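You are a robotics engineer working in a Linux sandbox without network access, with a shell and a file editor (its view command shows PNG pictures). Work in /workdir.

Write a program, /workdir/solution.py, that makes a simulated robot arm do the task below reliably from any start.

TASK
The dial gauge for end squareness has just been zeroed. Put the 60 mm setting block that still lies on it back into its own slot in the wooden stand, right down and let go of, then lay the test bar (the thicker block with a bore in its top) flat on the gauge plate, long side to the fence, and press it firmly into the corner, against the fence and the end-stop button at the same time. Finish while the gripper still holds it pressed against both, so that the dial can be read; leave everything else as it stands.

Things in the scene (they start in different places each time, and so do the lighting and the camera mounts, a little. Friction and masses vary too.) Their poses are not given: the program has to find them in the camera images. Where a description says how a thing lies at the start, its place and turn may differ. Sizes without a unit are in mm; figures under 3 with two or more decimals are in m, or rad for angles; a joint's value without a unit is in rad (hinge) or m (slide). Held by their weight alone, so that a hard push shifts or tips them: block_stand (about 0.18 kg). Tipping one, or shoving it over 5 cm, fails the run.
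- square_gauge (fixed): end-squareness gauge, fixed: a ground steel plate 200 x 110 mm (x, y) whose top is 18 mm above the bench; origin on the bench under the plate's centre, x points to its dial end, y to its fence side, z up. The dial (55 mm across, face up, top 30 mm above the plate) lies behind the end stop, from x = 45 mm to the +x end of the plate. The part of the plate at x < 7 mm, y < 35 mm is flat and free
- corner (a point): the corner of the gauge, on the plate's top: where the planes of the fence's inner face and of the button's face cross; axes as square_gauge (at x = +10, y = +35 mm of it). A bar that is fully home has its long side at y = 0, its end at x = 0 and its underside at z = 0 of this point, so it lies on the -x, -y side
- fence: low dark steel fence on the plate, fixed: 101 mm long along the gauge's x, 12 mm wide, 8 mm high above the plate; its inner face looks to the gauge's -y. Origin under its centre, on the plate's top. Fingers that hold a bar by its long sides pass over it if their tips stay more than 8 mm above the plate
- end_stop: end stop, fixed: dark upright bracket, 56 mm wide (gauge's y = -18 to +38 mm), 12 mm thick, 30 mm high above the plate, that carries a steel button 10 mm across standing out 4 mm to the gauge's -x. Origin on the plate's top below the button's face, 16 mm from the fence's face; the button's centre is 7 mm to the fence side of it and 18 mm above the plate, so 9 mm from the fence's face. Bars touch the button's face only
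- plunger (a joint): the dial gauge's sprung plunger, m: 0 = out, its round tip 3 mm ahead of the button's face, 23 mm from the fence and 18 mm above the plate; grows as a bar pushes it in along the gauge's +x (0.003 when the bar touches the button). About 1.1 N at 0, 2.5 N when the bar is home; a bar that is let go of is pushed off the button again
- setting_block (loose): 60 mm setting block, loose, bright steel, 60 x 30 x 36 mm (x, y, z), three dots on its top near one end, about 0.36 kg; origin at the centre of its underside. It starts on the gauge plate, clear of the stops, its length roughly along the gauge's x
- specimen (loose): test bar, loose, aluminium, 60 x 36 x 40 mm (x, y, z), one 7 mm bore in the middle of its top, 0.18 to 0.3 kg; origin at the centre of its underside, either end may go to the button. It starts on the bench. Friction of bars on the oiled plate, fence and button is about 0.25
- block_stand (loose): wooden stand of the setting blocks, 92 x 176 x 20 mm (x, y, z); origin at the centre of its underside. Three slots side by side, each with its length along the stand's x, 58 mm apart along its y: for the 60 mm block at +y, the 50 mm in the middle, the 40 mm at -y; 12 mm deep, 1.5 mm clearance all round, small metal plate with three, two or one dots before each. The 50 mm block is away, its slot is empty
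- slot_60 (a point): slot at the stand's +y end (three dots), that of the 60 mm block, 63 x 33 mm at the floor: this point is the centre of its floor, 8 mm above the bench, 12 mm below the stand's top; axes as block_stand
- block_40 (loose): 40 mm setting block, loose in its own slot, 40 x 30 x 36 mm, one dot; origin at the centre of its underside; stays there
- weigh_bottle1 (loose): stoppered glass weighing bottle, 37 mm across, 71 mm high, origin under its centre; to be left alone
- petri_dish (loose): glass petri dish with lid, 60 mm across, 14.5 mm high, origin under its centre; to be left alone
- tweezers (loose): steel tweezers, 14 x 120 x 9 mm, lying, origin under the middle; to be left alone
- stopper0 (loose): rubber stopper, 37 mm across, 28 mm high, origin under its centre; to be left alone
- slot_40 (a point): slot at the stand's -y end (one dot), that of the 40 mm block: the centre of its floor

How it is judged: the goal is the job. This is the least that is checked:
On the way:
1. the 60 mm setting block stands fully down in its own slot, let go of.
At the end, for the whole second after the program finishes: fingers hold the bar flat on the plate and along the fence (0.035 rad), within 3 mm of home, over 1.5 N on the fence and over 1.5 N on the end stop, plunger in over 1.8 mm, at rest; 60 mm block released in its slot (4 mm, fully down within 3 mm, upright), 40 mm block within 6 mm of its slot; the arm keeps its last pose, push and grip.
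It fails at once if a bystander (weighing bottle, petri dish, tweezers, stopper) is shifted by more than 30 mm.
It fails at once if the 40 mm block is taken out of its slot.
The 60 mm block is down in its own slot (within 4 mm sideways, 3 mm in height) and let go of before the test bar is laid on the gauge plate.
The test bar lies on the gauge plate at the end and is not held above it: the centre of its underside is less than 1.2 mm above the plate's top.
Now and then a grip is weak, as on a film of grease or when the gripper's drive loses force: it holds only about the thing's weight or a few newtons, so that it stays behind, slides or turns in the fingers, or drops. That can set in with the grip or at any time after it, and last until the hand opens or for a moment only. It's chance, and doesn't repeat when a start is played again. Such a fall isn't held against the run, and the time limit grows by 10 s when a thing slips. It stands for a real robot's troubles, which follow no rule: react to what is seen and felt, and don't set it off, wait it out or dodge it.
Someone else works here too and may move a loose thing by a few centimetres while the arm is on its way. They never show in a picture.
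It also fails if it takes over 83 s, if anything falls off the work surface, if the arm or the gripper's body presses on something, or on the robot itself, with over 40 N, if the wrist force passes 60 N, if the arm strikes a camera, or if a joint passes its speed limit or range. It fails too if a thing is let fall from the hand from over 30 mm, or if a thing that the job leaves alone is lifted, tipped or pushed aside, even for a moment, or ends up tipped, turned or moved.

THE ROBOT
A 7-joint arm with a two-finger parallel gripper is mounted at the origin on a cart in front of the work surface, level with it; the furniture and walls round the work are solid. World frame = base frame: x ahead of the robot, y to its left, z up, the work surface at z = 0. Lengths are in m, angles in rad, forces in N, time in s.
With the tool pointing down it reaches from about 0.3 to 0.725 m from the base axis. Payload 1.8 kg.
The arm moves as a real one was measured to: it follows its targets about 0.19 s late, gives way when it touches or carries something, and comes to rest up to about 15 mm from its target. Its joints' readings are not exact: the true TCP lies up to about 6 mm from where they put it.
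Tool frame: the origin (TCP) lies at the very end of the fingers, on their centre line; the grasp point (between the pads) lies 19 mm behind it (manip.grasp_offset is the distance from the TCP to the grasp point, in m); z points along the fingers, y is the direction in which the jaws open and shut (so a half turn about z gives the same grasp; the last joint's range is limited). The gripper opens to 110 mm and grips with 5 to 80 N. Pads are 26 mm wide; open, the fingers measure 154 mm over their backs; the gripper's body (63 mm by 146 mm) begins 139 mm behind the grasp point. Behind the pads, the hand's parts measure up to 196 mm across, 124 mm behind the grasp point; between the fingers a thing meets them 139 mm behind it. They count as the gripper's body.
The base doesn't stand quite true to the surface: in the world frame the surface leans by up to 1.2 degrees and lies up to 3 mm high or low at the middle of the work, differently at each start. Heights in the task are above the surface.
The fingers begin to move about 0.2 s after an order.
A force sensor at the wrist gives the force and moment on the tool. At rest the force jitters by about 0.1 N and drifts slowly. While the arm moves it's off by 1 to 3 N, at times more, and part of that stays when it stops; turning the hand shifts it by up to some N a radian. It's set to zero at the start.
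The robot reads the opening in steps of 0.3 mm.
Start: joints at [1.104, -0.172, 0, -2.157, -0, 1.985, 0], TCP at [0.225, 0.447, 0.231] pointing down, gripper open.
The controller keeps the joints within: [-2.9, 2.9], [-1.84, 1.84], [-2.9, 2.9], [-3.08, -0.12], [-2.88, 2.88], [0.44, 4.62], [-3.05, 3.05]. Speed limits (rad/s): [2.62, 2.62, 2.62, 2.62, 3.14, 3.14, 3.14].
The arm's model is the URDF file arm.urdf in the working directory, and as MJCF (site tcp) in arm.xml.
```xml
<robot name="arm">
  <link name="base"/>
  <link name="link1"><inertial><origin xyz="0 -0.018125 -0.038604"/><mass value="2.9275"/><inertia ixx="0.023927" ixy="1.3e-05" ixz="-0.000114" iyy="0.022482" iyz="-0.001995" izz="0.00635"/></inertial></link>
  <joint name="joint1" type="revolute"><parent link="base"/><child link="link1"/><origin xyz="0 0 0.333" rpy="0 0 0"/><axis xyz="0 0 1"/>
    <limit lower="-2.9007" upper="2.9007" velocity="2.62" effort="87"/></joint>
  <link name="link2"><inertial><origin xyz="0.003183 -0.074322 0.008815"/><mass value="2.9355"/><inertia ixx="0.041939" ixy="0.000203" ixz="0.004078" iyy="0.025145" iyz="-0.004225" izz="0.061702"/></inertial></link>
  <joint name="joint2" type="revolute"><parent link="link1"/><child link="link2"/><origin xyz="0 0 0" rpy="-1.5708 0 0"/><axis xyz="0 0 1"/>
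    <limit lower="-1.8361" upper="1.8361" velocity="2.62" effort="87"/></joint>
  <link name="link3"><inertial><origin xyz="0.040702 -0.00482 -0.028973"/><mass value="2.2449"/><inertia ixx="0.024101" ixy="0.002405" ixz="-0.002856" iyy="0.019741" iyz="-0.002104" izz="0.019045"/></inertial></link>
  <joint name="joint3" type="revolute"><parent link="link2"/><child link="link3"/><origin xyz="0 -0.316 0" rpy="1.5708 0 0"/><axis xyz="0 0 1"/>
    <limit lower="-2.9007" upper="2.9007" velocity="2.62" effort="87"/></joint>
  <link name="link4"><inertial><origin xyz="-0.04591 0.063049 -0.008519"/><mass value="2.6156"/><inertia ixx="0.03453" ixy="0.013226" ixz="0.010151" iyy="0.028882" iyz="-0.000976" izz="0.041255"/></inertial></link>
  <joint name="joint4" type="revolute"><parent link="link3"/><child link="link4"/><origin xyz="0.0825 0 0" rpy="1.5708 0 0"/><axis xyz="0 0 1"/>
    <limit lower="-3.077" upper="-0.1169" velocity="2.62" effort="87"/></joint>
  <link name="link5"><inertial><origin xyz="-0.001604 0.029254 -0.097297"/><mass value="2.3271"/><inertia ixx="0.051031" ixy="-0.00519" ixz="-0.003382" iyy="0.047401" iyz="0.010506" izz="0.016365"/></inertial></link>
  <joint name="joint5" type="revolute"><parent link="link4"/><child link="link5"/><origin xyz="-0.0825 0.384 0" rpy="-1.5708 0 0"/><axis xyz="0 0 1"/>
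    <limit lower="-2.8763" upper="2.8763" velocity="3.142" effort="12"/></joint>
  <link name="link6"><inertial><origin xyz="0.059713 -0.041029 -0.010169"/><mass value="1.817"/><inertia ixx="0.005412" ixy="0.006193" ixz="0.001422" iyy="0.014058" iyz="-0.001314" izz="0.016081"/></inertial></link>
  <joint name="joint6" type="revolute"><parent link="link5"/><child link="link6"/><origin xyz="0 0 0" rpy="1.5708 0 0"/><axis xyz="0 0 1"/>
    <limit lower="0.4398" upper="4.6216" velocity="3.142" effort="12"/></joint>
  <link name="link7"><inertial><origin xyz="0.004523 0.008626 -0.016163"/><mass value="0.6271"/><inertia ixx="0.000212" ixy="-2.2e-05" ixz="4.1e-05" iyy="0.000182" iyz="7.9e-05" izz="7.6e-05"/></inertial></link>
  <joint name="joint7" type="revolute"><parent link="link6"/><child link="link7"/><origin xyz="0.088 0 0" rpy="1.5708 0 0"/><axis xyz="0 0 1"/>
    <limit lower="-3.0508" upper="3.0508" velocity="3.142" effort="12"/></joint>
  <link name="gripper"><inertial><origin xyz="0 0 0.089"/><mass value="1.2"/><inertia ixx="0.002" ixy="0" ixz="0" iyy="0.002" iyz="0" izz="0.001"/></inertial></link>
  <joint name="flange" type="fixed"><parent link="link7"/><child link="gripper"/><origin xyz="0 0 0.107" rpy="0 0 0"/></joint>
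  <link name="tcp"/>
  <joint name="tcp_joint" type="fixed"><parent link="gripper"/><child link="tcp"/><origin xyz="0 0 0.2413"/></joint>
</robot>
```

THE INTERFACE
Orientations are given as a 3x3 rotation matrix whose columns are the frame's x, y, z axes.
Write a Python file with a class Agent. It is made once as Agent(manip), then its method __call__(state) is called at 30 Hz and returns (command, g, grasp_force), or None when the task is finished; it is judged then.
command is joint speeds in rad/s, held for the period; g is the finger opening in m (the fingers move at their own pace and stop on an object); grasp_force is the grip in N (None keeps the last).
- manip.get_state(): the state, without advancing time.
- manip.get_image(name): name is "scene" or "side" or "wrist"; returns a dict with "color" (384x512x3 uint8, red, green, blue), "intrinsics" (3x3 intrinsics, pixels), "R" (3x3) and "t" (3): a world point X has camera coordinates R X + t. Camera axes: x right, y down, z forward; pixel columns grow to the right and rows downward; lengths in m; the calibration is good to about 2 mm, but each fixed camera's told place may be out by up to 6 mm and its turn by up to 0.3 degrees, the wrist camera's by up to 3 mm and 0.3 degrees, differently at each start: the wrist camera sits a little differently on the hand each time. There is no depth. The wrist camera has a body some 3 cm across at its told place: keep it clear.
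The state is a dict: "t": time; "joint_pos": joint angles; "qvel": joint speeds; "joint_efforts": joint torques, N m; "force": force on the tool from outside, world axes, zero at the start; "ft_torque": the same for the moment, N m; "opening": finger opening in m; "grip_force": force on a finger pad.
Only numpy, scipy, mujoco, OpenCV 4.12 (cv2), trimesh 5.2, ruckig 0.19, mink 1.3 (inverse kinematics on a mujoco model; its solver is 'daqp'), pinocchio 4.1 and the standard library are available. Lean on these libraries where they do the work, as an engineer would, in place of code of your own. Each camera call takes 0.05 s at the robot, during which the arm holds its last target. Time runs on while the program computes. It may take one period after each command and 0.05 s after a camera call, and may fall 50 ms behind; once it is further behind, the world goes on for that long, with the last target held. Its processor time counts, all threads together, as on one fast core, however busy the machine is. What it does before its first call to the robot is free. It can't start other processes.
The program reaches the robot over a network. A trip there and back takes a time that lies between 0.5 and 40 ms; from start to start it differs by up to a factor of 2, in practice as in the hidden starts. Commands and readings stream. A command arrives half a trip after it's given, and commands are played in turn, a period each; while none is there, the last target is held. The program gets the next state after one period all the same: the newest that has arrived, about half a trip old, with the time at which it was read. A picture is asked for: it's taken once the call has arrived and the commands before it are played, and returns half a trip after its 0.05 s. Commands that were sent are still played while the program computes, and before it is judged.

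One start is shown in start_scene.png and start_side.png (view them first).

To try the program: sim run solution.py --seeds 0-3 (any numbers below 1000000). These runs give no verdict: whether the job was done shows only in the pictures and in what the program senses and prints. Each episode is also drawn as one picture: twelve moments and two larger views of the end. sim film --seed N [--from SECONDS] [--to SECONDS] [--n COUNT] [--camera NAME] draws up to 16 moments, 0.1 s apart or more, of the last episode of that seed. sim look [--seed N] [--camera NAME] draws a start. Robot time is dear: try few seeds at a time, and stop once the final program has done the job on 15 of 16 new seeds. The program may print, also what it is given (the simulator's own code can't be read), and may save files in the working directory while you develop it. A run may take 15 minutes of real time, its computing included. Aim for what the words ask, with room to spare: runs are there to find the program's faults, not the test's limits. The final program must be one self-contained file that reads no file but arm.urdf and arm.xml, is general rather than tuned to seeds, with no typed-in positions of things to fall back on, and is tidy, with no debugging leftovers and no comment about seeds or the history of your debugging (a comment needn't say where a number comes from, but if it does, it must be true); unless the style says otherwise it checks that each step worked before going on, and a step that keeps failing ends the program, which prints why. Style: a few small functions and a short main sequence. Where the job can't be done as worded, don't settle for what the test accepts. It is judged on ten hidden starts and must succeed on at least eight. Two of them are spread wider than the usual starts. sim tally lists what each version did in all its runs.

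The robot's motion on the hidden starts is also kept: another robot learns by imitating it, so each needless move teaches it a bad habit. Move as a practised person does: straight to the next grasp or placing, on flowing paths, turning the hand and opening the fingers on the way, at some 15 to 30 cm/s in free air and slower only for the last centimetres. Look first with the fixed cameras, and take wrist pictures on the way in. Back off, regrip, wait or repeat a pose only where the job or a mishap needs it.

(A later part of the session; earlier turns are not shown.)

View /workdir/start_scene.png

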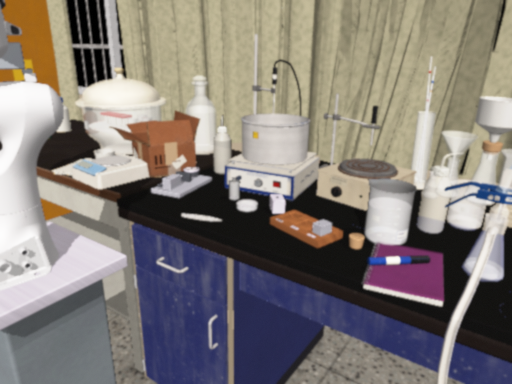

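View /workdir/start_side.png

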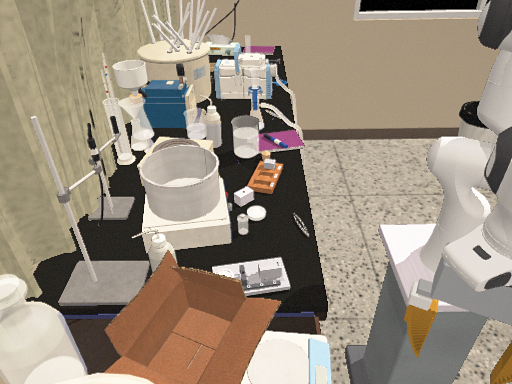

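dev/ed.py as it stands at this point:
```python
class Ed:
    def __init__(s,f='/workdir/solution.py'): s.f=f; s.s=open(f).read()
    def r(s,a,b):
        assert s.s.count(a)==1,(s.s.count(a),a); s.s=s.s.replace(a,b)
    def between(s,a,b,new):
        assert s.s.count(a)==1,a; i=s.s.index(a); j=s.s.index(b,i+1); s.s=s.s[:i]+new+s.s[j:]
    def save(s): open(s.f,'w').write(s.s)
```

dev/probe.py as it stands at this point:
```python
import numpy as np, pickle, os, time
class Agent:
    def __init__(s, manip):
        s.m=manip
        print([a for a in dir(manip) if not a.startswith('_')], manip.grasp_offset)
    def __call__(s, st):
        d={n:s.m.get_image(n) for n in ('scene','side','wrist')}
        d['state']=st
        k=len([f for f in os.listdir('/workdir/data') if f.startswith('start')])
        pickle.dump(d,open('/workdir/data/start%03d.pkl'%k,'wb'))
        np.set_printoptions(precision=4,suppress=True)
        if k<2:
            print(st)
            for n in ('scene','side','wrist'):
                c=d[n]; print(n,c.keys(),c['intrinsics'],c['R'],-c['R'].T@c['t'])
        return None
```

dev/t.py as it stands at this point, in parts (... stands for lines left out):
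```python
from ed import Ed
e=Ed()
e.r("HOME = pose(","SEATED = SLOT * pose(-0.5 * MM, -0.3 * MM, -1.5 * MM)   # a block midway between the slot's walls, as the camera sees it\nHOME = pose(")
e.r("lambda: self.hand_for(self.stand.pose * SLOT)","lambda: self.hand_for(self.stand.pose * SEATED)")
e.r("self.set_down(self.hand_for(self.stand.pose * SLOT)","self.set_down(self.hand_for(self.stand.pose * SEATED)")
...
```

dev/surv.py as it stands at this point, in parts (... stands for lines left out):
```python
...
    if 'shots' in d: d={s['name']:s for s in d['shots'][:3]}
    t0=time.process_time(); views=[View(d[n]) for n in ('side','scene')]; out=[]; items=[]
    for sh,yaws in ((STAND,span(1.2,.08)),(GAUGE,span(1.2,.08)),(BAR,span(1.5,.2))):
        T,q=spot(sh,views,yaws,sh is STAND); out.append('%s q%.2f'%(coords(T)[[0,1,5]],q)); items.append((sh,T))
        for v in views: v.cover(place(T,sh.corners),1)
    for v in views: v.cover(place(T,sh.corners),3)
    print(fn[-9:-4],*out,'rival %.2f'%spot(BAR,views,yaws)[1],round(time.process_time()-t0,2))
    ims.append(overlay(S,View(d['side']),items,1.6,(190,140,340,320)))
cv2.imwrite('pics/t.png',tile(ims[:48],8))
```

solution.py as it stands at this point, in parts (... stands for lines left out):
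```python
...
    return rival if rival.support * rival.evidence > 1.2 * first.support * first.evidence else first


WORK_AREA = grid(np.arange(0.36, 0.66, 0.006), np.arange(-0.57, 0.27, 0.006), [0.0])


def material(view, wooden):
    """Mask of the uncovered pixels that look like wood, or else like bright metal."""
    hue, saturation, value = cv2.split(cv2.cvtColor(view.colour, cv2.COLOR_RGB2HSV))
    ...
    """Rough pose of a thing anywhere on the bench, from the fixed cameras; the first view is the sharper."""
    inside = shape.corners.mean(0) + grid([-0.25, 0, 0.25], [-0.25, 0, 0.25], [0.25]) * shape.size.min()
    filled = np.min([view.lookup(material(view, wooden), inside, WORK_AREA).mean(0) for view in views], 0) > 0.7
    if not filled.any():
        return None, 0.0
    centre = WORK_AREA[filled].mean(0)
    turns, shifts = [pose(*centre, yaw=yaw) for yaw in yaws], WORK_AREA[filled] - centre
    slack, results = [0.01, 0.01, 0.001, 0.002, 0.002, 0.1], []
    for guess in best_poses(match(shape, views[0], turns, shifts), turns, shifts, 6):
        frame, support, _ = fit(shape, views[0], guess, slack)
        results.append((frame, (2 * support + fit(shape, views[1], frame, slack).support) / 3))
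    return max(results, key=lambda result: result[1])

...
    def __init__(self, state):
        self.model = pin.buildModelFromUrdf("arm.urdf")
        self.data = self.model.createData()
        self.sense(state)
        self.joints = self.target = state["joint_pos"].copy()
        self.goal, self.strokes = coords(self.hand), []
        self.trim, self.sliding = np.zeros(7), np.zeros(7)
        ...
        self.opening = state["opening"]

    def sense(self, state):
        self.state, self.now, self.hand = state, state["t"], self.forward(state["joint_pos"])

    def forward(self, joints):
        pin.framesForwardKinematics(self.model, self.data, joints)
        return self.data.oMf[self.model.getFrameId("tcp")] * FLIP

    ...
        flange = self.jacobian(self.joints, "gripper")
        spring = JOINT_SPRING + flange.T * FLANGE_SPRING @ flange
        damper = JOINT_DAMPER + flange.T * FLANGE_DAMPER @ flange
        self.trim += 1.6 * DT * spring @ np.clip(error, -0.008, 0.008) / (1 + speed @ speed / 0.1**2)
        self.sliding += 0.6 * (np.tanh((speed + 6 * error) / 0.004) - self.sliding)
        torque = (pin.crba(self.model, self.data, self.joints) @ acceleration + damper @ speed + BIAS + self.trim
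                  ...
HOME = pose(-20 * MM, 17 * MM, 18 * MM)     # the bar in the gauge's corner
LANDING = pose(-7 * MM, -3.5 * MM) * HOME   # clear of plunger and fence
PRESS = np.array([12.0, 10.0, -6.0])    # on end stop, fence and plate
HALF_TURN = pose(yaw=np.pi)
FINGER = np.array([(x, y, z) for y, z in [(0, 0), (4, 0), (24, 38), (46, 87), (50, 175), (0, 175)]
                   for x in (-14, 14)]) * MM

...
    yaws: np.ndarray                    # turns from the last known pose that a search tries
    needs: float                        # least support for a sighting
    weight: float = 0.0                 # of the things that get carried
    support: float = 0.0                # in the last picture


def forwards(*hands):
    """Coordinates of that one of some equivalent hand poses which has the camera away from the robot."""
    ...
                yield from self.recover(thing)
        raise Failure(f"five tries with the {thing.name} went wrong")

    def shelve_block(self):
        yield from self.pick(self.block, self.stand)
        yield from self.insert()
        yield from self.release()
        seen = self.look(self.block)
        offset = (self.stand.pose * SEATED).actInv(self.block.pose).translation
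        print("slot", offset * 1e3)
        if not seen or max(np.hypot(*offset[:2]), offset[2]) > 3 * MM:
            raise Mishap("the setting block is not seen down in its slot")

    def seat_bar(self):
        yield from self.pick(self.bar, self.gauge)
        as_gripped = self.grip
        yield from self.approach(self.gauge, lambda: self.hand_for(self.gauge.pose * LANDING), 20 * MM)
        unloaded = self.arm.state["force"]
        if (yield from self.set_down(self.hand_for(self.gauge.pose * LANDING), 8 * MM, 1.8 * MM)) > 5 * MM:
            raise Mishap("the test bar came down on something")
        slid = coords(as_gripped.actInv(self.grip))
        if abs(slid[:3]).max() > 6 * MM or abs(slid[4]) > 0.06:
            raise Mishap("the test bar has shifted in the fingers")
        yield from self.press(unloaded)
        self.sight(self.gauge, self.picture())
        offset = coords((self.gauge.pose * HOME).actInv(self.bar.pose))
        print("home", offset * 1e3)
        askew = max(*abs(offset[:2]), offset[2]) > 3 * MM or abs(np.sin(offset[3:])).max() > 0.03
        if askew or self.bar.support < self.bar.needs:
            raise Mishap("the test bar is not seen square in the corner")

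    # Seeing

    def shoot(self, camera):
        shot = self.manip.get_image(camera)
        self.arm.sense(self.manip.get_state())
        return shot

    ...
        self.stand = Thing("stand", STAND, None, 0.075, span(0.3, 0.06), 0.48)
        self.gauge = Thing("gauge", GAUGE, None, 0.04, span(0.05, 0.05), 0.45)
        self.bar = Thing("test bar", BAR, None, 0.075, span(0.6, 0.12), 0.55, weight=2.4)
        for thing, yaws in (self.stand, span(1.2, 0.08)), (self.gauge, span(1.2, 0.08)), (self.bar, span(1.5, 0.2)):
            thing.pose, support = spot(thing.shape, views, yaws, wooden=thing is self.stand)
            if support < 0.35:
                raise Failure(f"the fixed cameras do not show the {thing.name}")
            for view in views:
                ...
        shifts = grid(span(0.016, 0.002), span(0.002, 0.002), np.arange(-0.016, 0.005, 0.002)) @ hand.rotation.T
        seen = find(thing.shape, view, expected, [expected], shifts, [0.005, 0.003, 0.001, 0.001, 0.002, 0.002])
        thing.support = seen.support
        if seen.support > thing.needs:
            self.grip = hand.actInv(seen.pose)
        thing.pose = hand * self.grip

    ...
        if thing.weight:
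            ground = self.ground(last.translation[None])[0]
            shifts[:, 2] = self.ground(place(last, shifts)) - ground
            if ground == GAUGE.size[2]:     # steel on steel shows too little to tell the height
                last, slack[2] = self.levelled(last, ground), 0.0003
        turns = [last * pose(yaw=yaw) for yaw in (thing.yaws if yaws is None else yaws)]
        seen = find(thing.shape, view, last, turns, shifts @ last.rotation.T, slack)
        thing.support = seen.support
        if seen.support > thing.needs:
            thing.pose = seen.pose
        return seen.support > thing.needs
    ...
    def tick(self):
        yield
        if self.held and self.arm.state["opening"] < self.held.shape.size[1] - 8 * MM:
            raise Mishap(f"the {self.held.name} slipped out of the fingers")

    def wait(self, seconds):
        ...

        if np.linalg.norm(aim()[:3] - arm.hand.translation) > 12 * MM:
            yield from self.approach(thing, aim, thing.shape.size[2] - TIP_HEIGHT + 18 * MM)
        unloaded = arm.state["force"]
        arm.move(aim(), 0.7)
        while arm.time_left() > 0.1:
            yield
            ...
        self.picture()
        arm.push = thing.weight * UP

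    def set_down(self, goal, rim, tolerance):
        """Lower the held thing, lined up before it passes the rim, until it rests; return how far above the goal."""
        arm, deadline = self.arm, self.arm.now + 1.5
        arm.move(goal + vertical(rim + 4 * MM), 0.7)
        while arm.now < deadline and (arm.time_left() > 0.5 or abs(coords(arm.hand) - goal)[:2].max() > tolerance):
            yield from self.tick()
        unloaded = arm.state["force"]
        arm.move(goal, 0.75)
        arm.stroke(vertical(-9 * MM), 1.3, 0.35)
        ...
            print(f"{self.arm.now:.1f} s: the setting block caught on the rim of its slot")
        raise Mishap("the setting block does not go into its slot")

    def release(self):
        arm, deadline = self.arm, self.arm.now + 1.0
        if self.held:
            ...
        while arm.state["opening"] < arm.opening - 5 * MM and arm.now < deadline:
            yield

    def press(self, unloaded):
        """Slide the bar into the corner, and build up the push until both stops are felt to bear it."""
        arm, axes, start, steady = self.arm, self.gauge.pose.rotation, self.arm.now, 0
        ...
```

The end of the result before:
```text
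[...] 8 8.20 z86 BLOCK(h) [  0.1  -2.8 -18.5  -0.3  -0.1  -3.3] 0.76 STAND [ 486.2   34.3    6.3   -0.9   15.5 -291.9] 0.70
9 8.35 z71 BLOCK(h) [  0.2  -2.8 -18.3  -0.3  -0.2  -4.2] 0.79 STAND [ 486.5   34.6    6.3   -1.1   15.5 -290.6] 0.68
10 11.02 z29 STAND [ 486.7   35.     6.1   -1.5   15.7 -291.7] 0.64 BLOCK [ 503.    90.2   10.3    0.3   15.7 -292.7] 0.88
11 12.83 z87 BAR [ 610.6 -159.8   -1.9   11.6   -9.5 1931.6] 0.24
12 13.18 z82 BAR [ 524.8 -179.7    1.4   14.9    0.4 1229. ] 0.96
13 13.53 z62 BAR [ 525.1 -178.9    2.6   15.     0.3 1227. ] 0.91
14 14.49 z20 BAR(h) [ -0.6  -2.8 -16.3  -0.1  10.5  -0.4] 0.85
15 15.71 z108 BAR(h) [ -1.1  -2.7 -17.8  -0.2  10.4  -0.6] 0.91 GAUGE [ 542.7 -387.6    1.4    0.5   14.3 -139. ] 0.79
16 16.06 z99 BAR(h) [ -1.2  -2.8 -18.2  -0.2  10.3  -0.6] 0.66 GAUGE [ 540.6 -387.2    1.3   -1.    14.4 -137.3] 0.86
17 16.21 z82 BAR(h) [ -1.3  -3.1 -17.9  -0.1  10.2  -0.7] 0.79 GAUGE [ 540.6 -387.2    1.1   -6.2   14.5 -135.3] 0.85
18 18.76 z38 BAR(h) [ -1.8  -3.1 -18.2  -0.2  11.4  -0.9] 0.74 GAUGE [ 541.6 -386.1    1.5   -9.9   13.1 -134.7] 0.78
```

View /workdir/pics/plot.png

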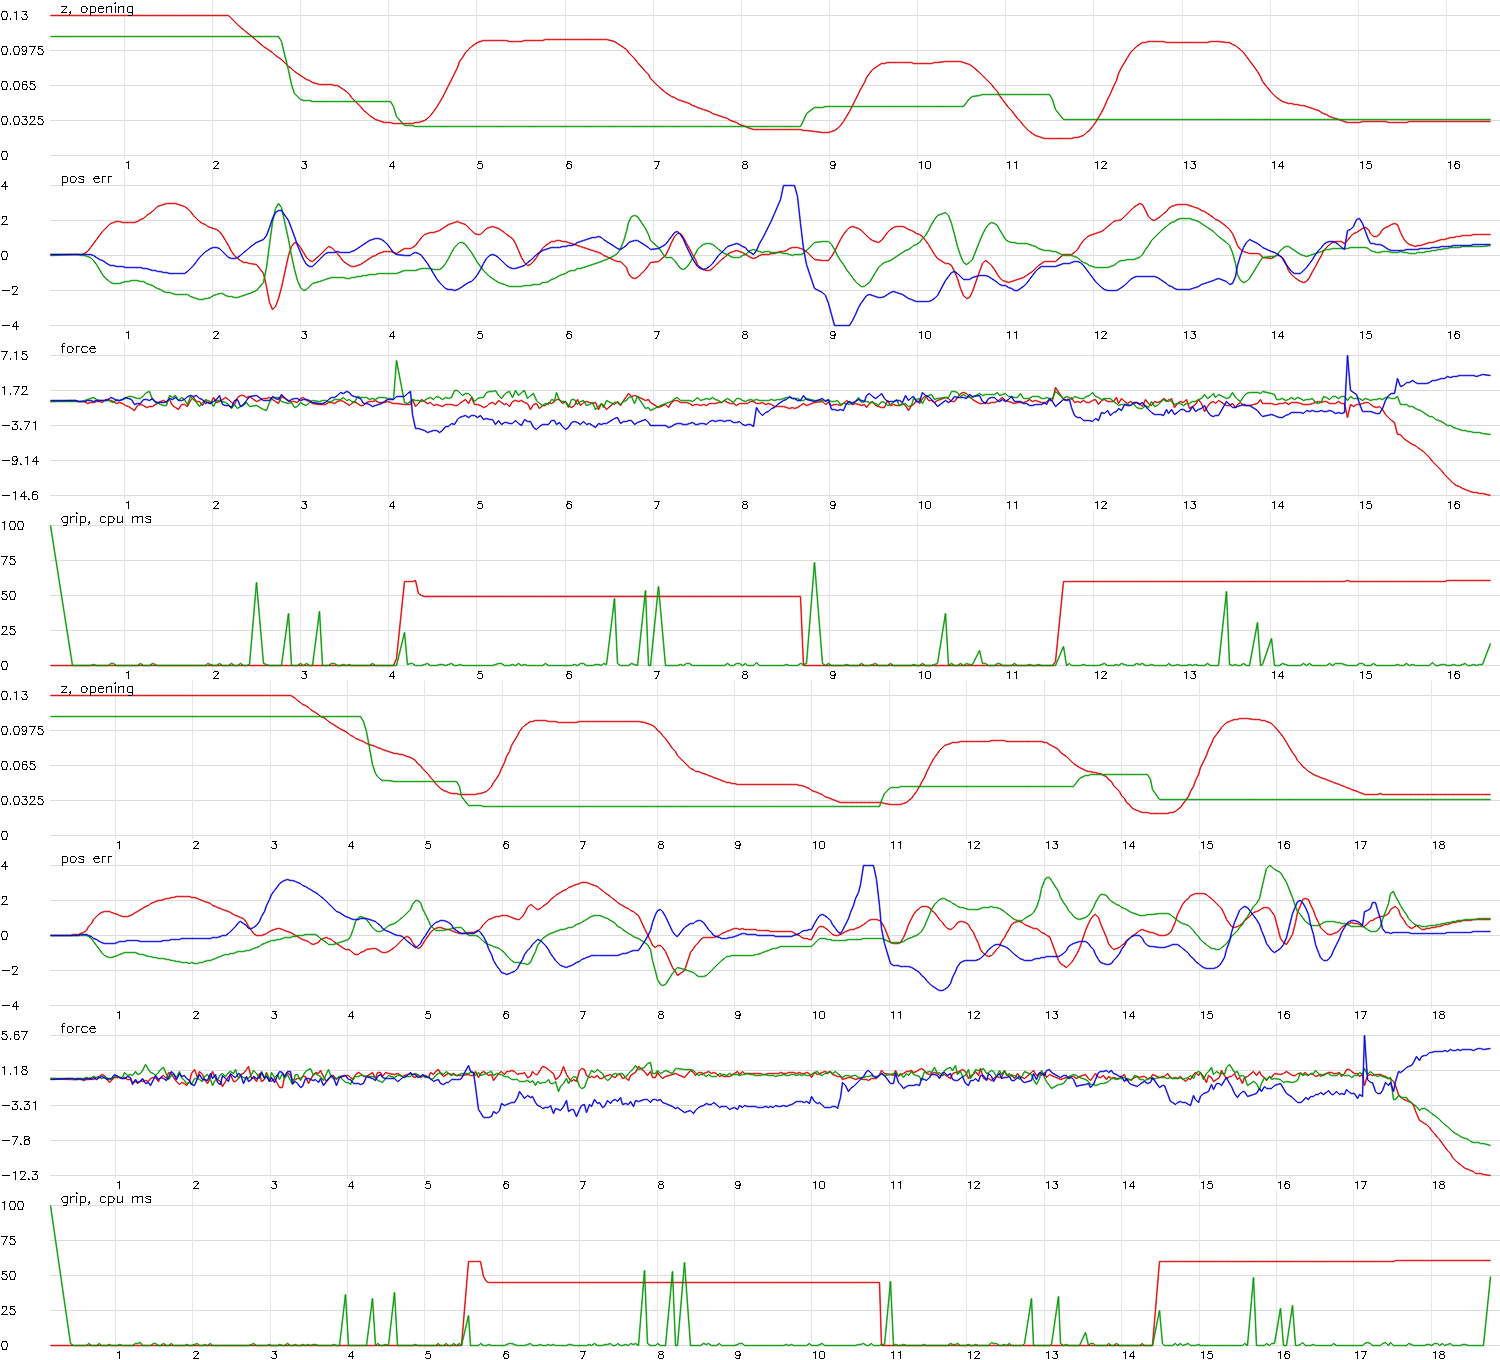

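```bash
cd /workdir; cat > dev/t.py <<'E'
from ed import Ed
e=Ed()
e.between("def material(","    if not filled.any()",'''def bright(view, hues=(0, 180), saturations=(0, 255)):
    """Mask of the uncovered pixels that stand out from the dark bench in the given colours."""
    low, high = zip(hues, saturations, (65, 255))
    mask = cv2.inRange(cv2.cvtColor(view.colour, cv2.COLOR_RGB2HSV), low, high)
    return cv2.dilate(np.minimum(mask, view.clear), np.ones((5, 5)))


def spot(shape, side, scene, yaws, colours):
    """Rough pose of a thing anywhere on the bench, and its support, from the two fixed cameras."""
    ticks = span(0.25, 0.25) * shape.size[:2].min()
    inside = grid(ticks, ticks, [0.75 * shape.size[2]])
    filled = np.minimum(side.lookup(bright(side, *colours), inside, WORK_AREA).mean(0),
                        scene.lookup(bright(scene), inside, WORK_AREA).mean(0)) > 0.6
''')
e.r("match(shape, views[0], turns, shifts)","match(shape, side, turns, shifts)"); e.r("fit(shape, views[0], guess","fit(shape, side, guess"); e.r("fit(shape, views[1], frame","fit(shape, scene, frame")
e.r("0.006), [0.0])\n","0.006), [0.0])\nWOOD, METAL = ((0, 22), (100, 255)), ((0, 180), (0, 70))      # ranges of hue and saturation\n")
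e.r('''        for thing, yaws in (self.stand, span(1.2, 0.08)), (self.gauge, span(1.2, 0.08)), (self.bar, span(1.5, 0.2)):
            thing.pose, support = spot(thing.shape, views, yaws, wooden=thing is self.stand)
''','''        for thing, yaws, colours in [(self.stand, span(1.2, 0.08), WOOD), (self.gauge, span(1.2, 0.08), METAL),
                                     (self.bar, span(1.6, 0.2), METAL)]:
            thing.pose, support = spot(thing.shape, *views, yaws, colours)
''')
e.r("self.trim += 1.6 * DT * spring @ np.clip(error, -0.008, 0.008) / (1 + speed @ speed / 0.1**2)","self.trim = self.trim + 2.6 * DT * spring @ np.clip(error, -0.006, 0.006) / (1 + speed @ speed / 0.08**2)")
e.r('''        self.sense(state)
        self.joints''','''        self.steady_force = state["force"]
        self.sense(state)
        self.joints''')
e.r('''self.forward(state["joint_pos"])

''','''self.forward(state["joint_pos"])
        self.steady_force = 0.75 * self.steady_force + 0.25 * state["force"]

''')
e.r("    support: float = 0.0                # in the last picture\n","    support: float = 0.0                # in the last picture\n    fell: bool = False                  # and so may not be lying flat\n")
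e.r("HOME = pose(","SPARE = pose(-50 * MM, -5 * MM, 18 * MM)    # free place on the gauge plate\nHOME = pose(")
e.between("    def shelve_block(","    # Seeing",'''    def shelve_block(self):
        yield from self.pick(self.block, self.stand)
        for _ in range(3):
            if (yield from self.lay(self.stand, SEATED, rim=12 * MM, tolerance=0.7 * MM)) < 4 * MM:
                break
            print(f"{self.arm.now:.1f} s: the setting block caught on the rim of its slot")
        else:
            yield from self.lay(self.gauge, SPARE, rim=8 * MM, tolerance=3 * MM)
            raise Mishap("the setting block seems to sit askew in the fingers")
        yield from self.release()
        seen = self.look(self.block)
        offset = (self.stand.pose * SEATED).actInv(self.block.pose).translation
        print("slot", offset * 1e3)
        if not seen or max(np.hypot(*offset[:2]), offset[2]) > 4 * MM:
            raise Mishap("the setting block is not seen down in its slot")

    def seat_bar(self):
        yield from self.pick(self.bar, self.gauge)
        as_gripped = self.grip
        height = yield from self.lay(self.gauge, LANDING, rim=8 * MM, tolerance=1.8 * MM)
        slid = np.linalg.norm(as_gripped.translation - self.grip.translation)
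        fell, self.bar.fell = self.bar.fell, False
        if fell or height > 5 * MM or slid > 6 * MM:
            raise Mishap("the test bar may sit askew in the fingers")
        yield from self.press()
        self.sight(self.gauge, self.picture())
        offset = coords((self.gauge.pose * HOME).actInv(self.bar.pose))
        print("home", offset * 1e3)
        off_home = max(*abs(offset[:2]), offset[2]) > 3 * MM or abs(np.sin(offset[3:])).max() > 0.03
        if off_home or self.bar.support < SEEN_IN_HAND:
            raise Mishap("the test bar is not seen square in the corner")

''')
e.r('''        if seen.support > thing.needs:
            self.grip =''','''        if seen.support > SEEN_IN_HAND:
            self.grip =''')
e.r("HALF_TURN = pose(yaw=np.pi)\n","SEEN_IN_HAND = 0.45                     # least support for a sighting of the held thing\nHALF_TURN = pose(yaw=np.pi)\n")
e.r('''            if ground == GAUGE.size[2]:     # steel on steel shows too little to tell the height
                last, slack[2] = self.levelled(last, ground), 0.0003
''','''            if ground == GAUGE.size[2]:
                last = self.levelled(last, ground)
            if ground:                  # on the plate or in the slot, the lower edges hardly show the height
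                slack[2] = 0.0003
''')
e.r('''            raise Mishap(f"the {self.held.name} slipped''','''            self.held.fell = True
            raise Mishap(f"the {self.held.name} slipped''')
e.r('''        unloaded = arm.state["force"]
        arm.move(aim(), 0.7)''','''        thing.fell &= thing.support < 0.85      # an outline that fits all round shows that it lies flat
        unloaded = arm.steady_force
        arm.move(aim(), 0.7)''')
e.between("    def set_down(","    def release(",'''    def lay(self, base, where, rim, tolerance):
        """Carry the held thing to a place on the base, line it up within the tolerance before it passes the
        rim, and lower it until it is felt to rest. Return how far above the place that was."""
        arm = self.arm
        yield from self.approach(base, lambda: self.hand_for(base.pose * where), rim + 13 * MM)
        goal, deadline = self.hand_for(base.pose * where), arm.now + 1.5
        arm.move(goal + vertical(rim + 4 * MM), 0.7)
        while arm.now < deadline and (arm.time_left() > 0.5 or abs(coords(arm.hand) - goal)[:2].max() > tolerance):
            yield from self.tick()
        self.unloaded, free_trim = arm.steady_force, arm.trim
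        arm.move(goal, 0.75)
        arm.stroke(vertical(-9 * MM), 1.3, 0.35)
        while arm.state["force"][2] - self.unloaded[2] < 2.8:
            if arm.time_left() < -0.5:
                raise Mishap(f"nothing is felt under the {self.held.name}")
            if arm.hand.translation[2] > goal[2] + 3 * MM and abs(arm.state["qvel"]).max() > 0.03:
                self.unloaded, free_trim = arm.steady_force, arm.trim
            yield from self.tick()
        arm.halt(0.05)
        arm.stroke(vertical(arm.hand.translation[2] - arm.goal[2]), 0.2)
        arm.trim = free_trim
        return arm.hand.translation[2] - goal[2]

''')
e.between("    def press(","class Agent",'''    def press(self):
        """Slide the bar into the corner, and build up the push until both stops bear it with the hand at rest."""
        arm, axes, start, borne = self.arm, self.gauge.pose.rotation, self.arm.now, []
        home = self.hand_for(self.gauge.pose * HOME)
        home[2] = arm.goal[2]
        arm.move(home, 0.7)
        arm.yielding = True
        while len(borne) < 12 or np.linalg.norm(borne[-1] - borne[-12]) > 0.4 * MM:
            felt = (self.unloaded - arm.state["force"]) @ axes
            wanted = PRESS * np.minimum(arm.now - start + np.array([0, 0, 0.5]), 1)
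            arm.push = arm.push + 3 * DT * axes @ (wanted - felt)
            yield from self.tick()
            past = (arm.hand.translation - home[:3]) @ axes
            if past[:2].max() > 5 * MM or abs(past[2]) > 3 * MM or arm.now > start + 5:
                raise Mishap("the test bar does not bear the push")
            borne = borne + [past] if abs(felt - PRESS).max() < 2 else []
        print("press", felt, past * 1e3)

    def recover(self, thing):
        """Stop, let go, and find the thing again: from here if it shows, else from higher up."""
        arm = self.arm
        arm.halt()
        if arm.yielding:
            arm.move(coords(arm.hand), 0.2)
        yield from self.release()
        thing.pose = self.levelled(thing.pose, self.ground(thing.pose.translation[None])[0])
        arm.opening = max(arm.opening, thing.shape.size[1] + 20 * MM)
        yield from self.wait(max(arm.time_left(), 0.2))
        if self.look(thing):
            return
        for height in 0.13, 0.24:
            arm.travel(np.r_[thing.pose.translation[:2] - [0.04, 0], height, 0, 0, 0], CLEAR_HEIGHT)
            while arm.time_left() > 0 or arm.state["opening"] < 0.1:
                if arm.hand.translation[2] > CLEAR_HEIGHT:
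                    arm.opening = 0.11
                yield
            if self.sight(thing, self.picture(), reach=height, yaws=span(np.pi, 0.12)):
                return
        raise Failure(f"the {thing.name} is not seen upright anywhere near where it was left")


''')
e.save()
e=Ed('/workdir/dev/surv.py'); e.r("spot(sh,views,yaws,sh is STAND)","spot(sh,*views,yaws,WOOD if sh is STAND else METAL)"); e.r("spot(BAR,views,yaws)","spot(BAR,*views,yaws,METAL)"); e.save()
E
python3 dev/t.py; sim run dev/probe.py --seeds 100-135 | tail -1; OMP_NUM_THREADS=1 python3 dev/surv.py 'data/start*'
```

View /workdir/pics/t.png

```text
36 run
rt000 [ 0.436  0.031 -0.054] q0.70 [ 0.505 -0.443  0.289] q0.70 [ 0.441 -0.19   0.852] q0.85 rival 0.47 0.28
rt001 [ 0.427 -0.307  0.136] q0.66 [ 0.492  0.027 -0.28 ] q0.64 [ 0.539 -0.258 -0.06 ] q0.76 rival 0.47 0.28
rt002 [ 0.449 -0.363 -0.262] q0.60 [ 0.513  0.064 -0.229] q0.59 [ 0.476 -0.185  0.845] q0.79 rival 0.45 0.27
rt003 [ 0.47  -0.    -0.206] q0.70 [ 0.562 -0.45   0.067] q0.66 [ 0.567 -0.277 -1.453] q0.82 rival 0.48 0.27
rt004 [ 0.517 -0.384 -0.188] q0.71 [ 0.548  0.02  -0.225] q0.66 [ 0.429 -0.164 -0.791] q0.78 rival 0.50 0.29
rt005 [ 0.515  0.04  -0.265] q0.66 [ 0.543 -0.378 -0.101] q0.59 [ 0.459 -0.245  1.212] q0.78 rival 0.35 0.27
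rt006 [ 0.548 -0.322 -0.101] q0.71 [ 0.511 -0.009 -0.068] q0.69 [ 0.424 -0.163  1.673] q0.79 rival 0.37 0.27
rt007 [ 0.501 -0.01   0.193] q0.66 [ 0.51  -0.398 -0.107] q0.56 [ 0.454 -0.16   0.264] q0.82 rival 0.46 0.26
rt008 [ 0.506 -0.444 -0.076] q0.65 [0.51  0.046 0.174] q0.61 [ 0.408 -0.165  1.442] q0.80 rival 0.48 0.27
rt009 [ 0.503 -0.052  0.25 ] q0.67 [ 0.499 -0.346  0.187] q0.61 [ 0.525 -0.208  0.998] q0.77 rival 0.46 0.27
rt010 [ 0.466 -0.475 -0.213] q0.54 [ 0.544  0.063 -0.263] q0.59 [ 0.581 -0.255 -1.481] q0.82 rival 0.44 0.28
rt011 [ 0.481 -0.4    0.201] q0.66 [ 0.52   0.045 -0.197] q0.62 [ 0.551 -0.241  0.867] q0.78 rival 0.38 0.34
rt012 [ 0.534 -0.316  0.045] q0.70 [ 0.532  0.049 -0.112] q0.63 [ 0.428 -0.117 -0.017] q0.81 rival 0.50 0.31
rt013 [ 0.444 -0.304  0.241] q0.67 [ 0.548  0.036 -0.261] q0.67 [ 0.58  -0.208  1.05 ] q0.79 rival 0.49 0.29
rt014 [ 0.45   0.01  -0.083] q0.64 [ 0.493 -0.395  0.087] q0.67 [ 0.507 -0.26   0.581] q0.75 rival 0.54 0.28
rt015 [0.437 0.028 0.096] q0.69 [ 0.506 -0.349  0.253] q0.66 [ 0.461 -0.147  0.683] q0.78 rival 0.34 0.27
rt016 [ 0.472 -0.455 -0.051] q0.73 [ 0.525  0.032 -0.213] q0.72 [ 0.436 -0.211 -0.437] q0.79 rival 0.47 0.29
rt017 [ 0.453 -0.403  0.284] q0.68 [0.494 0.045 0.148] q0.64 [ 0.548 -0.214  0.39 ] q0.79 rival 0.39 0.28
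rt018 [ 0.526  0.034 -0.18 ] q0.65 [ 0.533 -0.409  0.001] q0.71 [ 0.529 -0.222 -0.099] q0.75 rival 0.30 0.28
rt019 [ 0.516 -0.436  0.022] q0.63 [0.562 0.067 0.008] q0.59 [ 0.504 -0.259 -0.995] q0.77 rival 0.55 0.28
rt020 [ 0.529 -0.024 -0.001] q0.72 [ 0.479 -0.456 -0.078] q0.65 [ 0.512 -0.275  0.985] q0.76 rival 0.56 0.28
rt021 [ 0.441 -0.407  0.224] q0.66 [ 0.481 -0.011 -0.094] q0.67 [ 0.464 -0.187  0.217] q0.87 rival 0.48 0.28
rt022 [ 0.468 -0.408  0.271] q0.64 [0.566 0.079 0.093] q0.63 [ 0.549 -0.248  1.092] q0.81 rival 0.58 0.28
rt023 [ 0.427 -0.001  0.116] q0.64 [ 0.507 -0.41   0.004] q0.74 [ 0.531 -0.149 -1.21 ] q0.77 rival 0.35 0.28
rt024 [ 0.521 -0.396 -0.142] q0.71 [ 0.51   0.037 -0.29 ] q0.66 [ 0.431 -0.06   1.202] q0.81 rival 0.29 0.28
rt025 [ 0.535 -0.451 -0.186] q0.70 [ 0.498 -0.116  0.072] q0.67 [ 0.569 -0.232  1.441] q0.78 rival 0.57 0.27
rt026 [ 0.522 -0.031  0.008] q0.71 [ 0.5   -0.444  0.153] q0.64 [ 0.416 -0.141  1.205] q0.80 rival 0.27 0.27
rt027 [ 0.504 -0.009 -0.054] q0.72 [ 0.494 -0.472  0.26 ] q0.66 [ 0.408 -0.154 -0.511] q0.81 rival 0.30 0.27
rt028 [ 0.475 -0.479  0.027] q0.69 [0.539 0.033 0.264] q0.65 [ 0.463 -0.305 -0.01 ] q0.83 rival 0.39 0.28
rt029 [ 0.514 -0.307 -0.067] q0.69 [ 0.54   0.002 -0.084] q0.65 [ 0.447 -0.129 -1.15 ] q0.77 rival 0.53 0.3
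rt030 [0.476 0.03  0.25 ] q0.62 [ 0.48  -0.37  -0.129] q0.60 [ 0.467 -0.242 -0.434] q0.71 rival 0.28 0.27
rt031 [ 0.512 -0.411 -0.29 ] q0.59 [ 0.571  0.06  -0.211] q0.59 [ 0.466 -0.082 -0.289] q0.80 rival 0.32 0.28
rt032 [ 0.44  -0.48  -0.071] q0.73 [0.549 0.048 0.1  ] q0.59 [ 0.455 -0.28  -1.052] q0.78 rival 0.50 0.27
rt033 [ 0.473 -0.48  -0.066] q0.71 [ 0.497 -0.032  0.046] q0.67 [ 0.539 -0.248  1.16 ] q0.77 rival 0.35 0.29
rt034 [ 0.53  -0.38  -0.249] q0.69 [ 0.606  0.069 -0.176] q0.47 [ 0.466 -0.109  1.376] q0.80 rival 0.57 0.27
rt035 [ 0.523 -0.098 -0.136] q0.69 [ 0.544 -0.463 -0.165] q0.70 [ 0.424 -0.292 -0.498] q0.76 rival 0.44 0.26
rt036 [0.465 0.036 0.053] q0.64 [ 0.531 -0.466  0.228] q0.64 [ 0.578 -0.274 -1.226] q0.78 rival 0.38 0.29
rt037 [ 0.575 -0.338  0.215] q0.68 [ 0.565  0.055 -0.199] q0.55 [ 0.546 -0.07   0.08 ] q0.78 rival 0.51 0.27
rt038 [ 0.459 -0.425  0.248] q0.61 [0.557 0.068 0.299] q0.59 [ 0.545 -0.303  1.468] q0.77 rival 0.37 0.28
rt039 [ 0.43  -0.438  0.174] q0.68 [0.582 0.009 0.245] q0.63 [ 0.485 -0.263  1.098] q0.83 rival 0.50 0.26
rt040 [ 0.479 -0.063  0.203] q0.69 [ 0.525 -0.355 -0.049] q0.62 [ 0.487 -0.217 -0.915] q0.80 rival 0.61 0.27
rt041 [ 0.434 -0.04  -0.086] q0.71 [ 0.535 -0.471  0.266] q0.68 [ 0.548 -0.287 -0.878] q0.78 rival 0.53 0.28
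rt042 [ 0.477 -0.442  0.048] q0.71 [ 0.513  0.043 -0.207] q0.65 [ 0.478 -0.159 -0.838] q0.80 rival 0.34 0.27
rt043 [ 0.529 -0.014  0.003] q0.69 [ 0.517 -0.379 -0.058] q0.65 [ 0.409 -0.157  0.949] q0.81 rival 0.38 0.29
rt044 [0.493 0.031 0.257] q0.66 [ 0.507 -0.41   0.246] q0.72 [ 0.506 -0.27   1.173] q0.86 rival 0.46 0.26
rt045 [ 0.459 -0.487  0.205] q0.68 [ 0.481 -0.038  0.036] q0.65 [ 0.474 -0.148  0.39 ] q0.81 rival 0.57 0.26
rt046 [ 0.437 -0.465  0.004] q0.68 [0.55  0.059 0.313] q0.58 [ 0.529 -0.304  1.209] q0.78 rival 0.30 0.26
rt047 [ 0.457 -0.033  0.094] q0.70 [ 0.53  -0.457  0.113] q0.50 [ 0.511 -0.317  0.694] q0.76 rival 0.56 0.26
```

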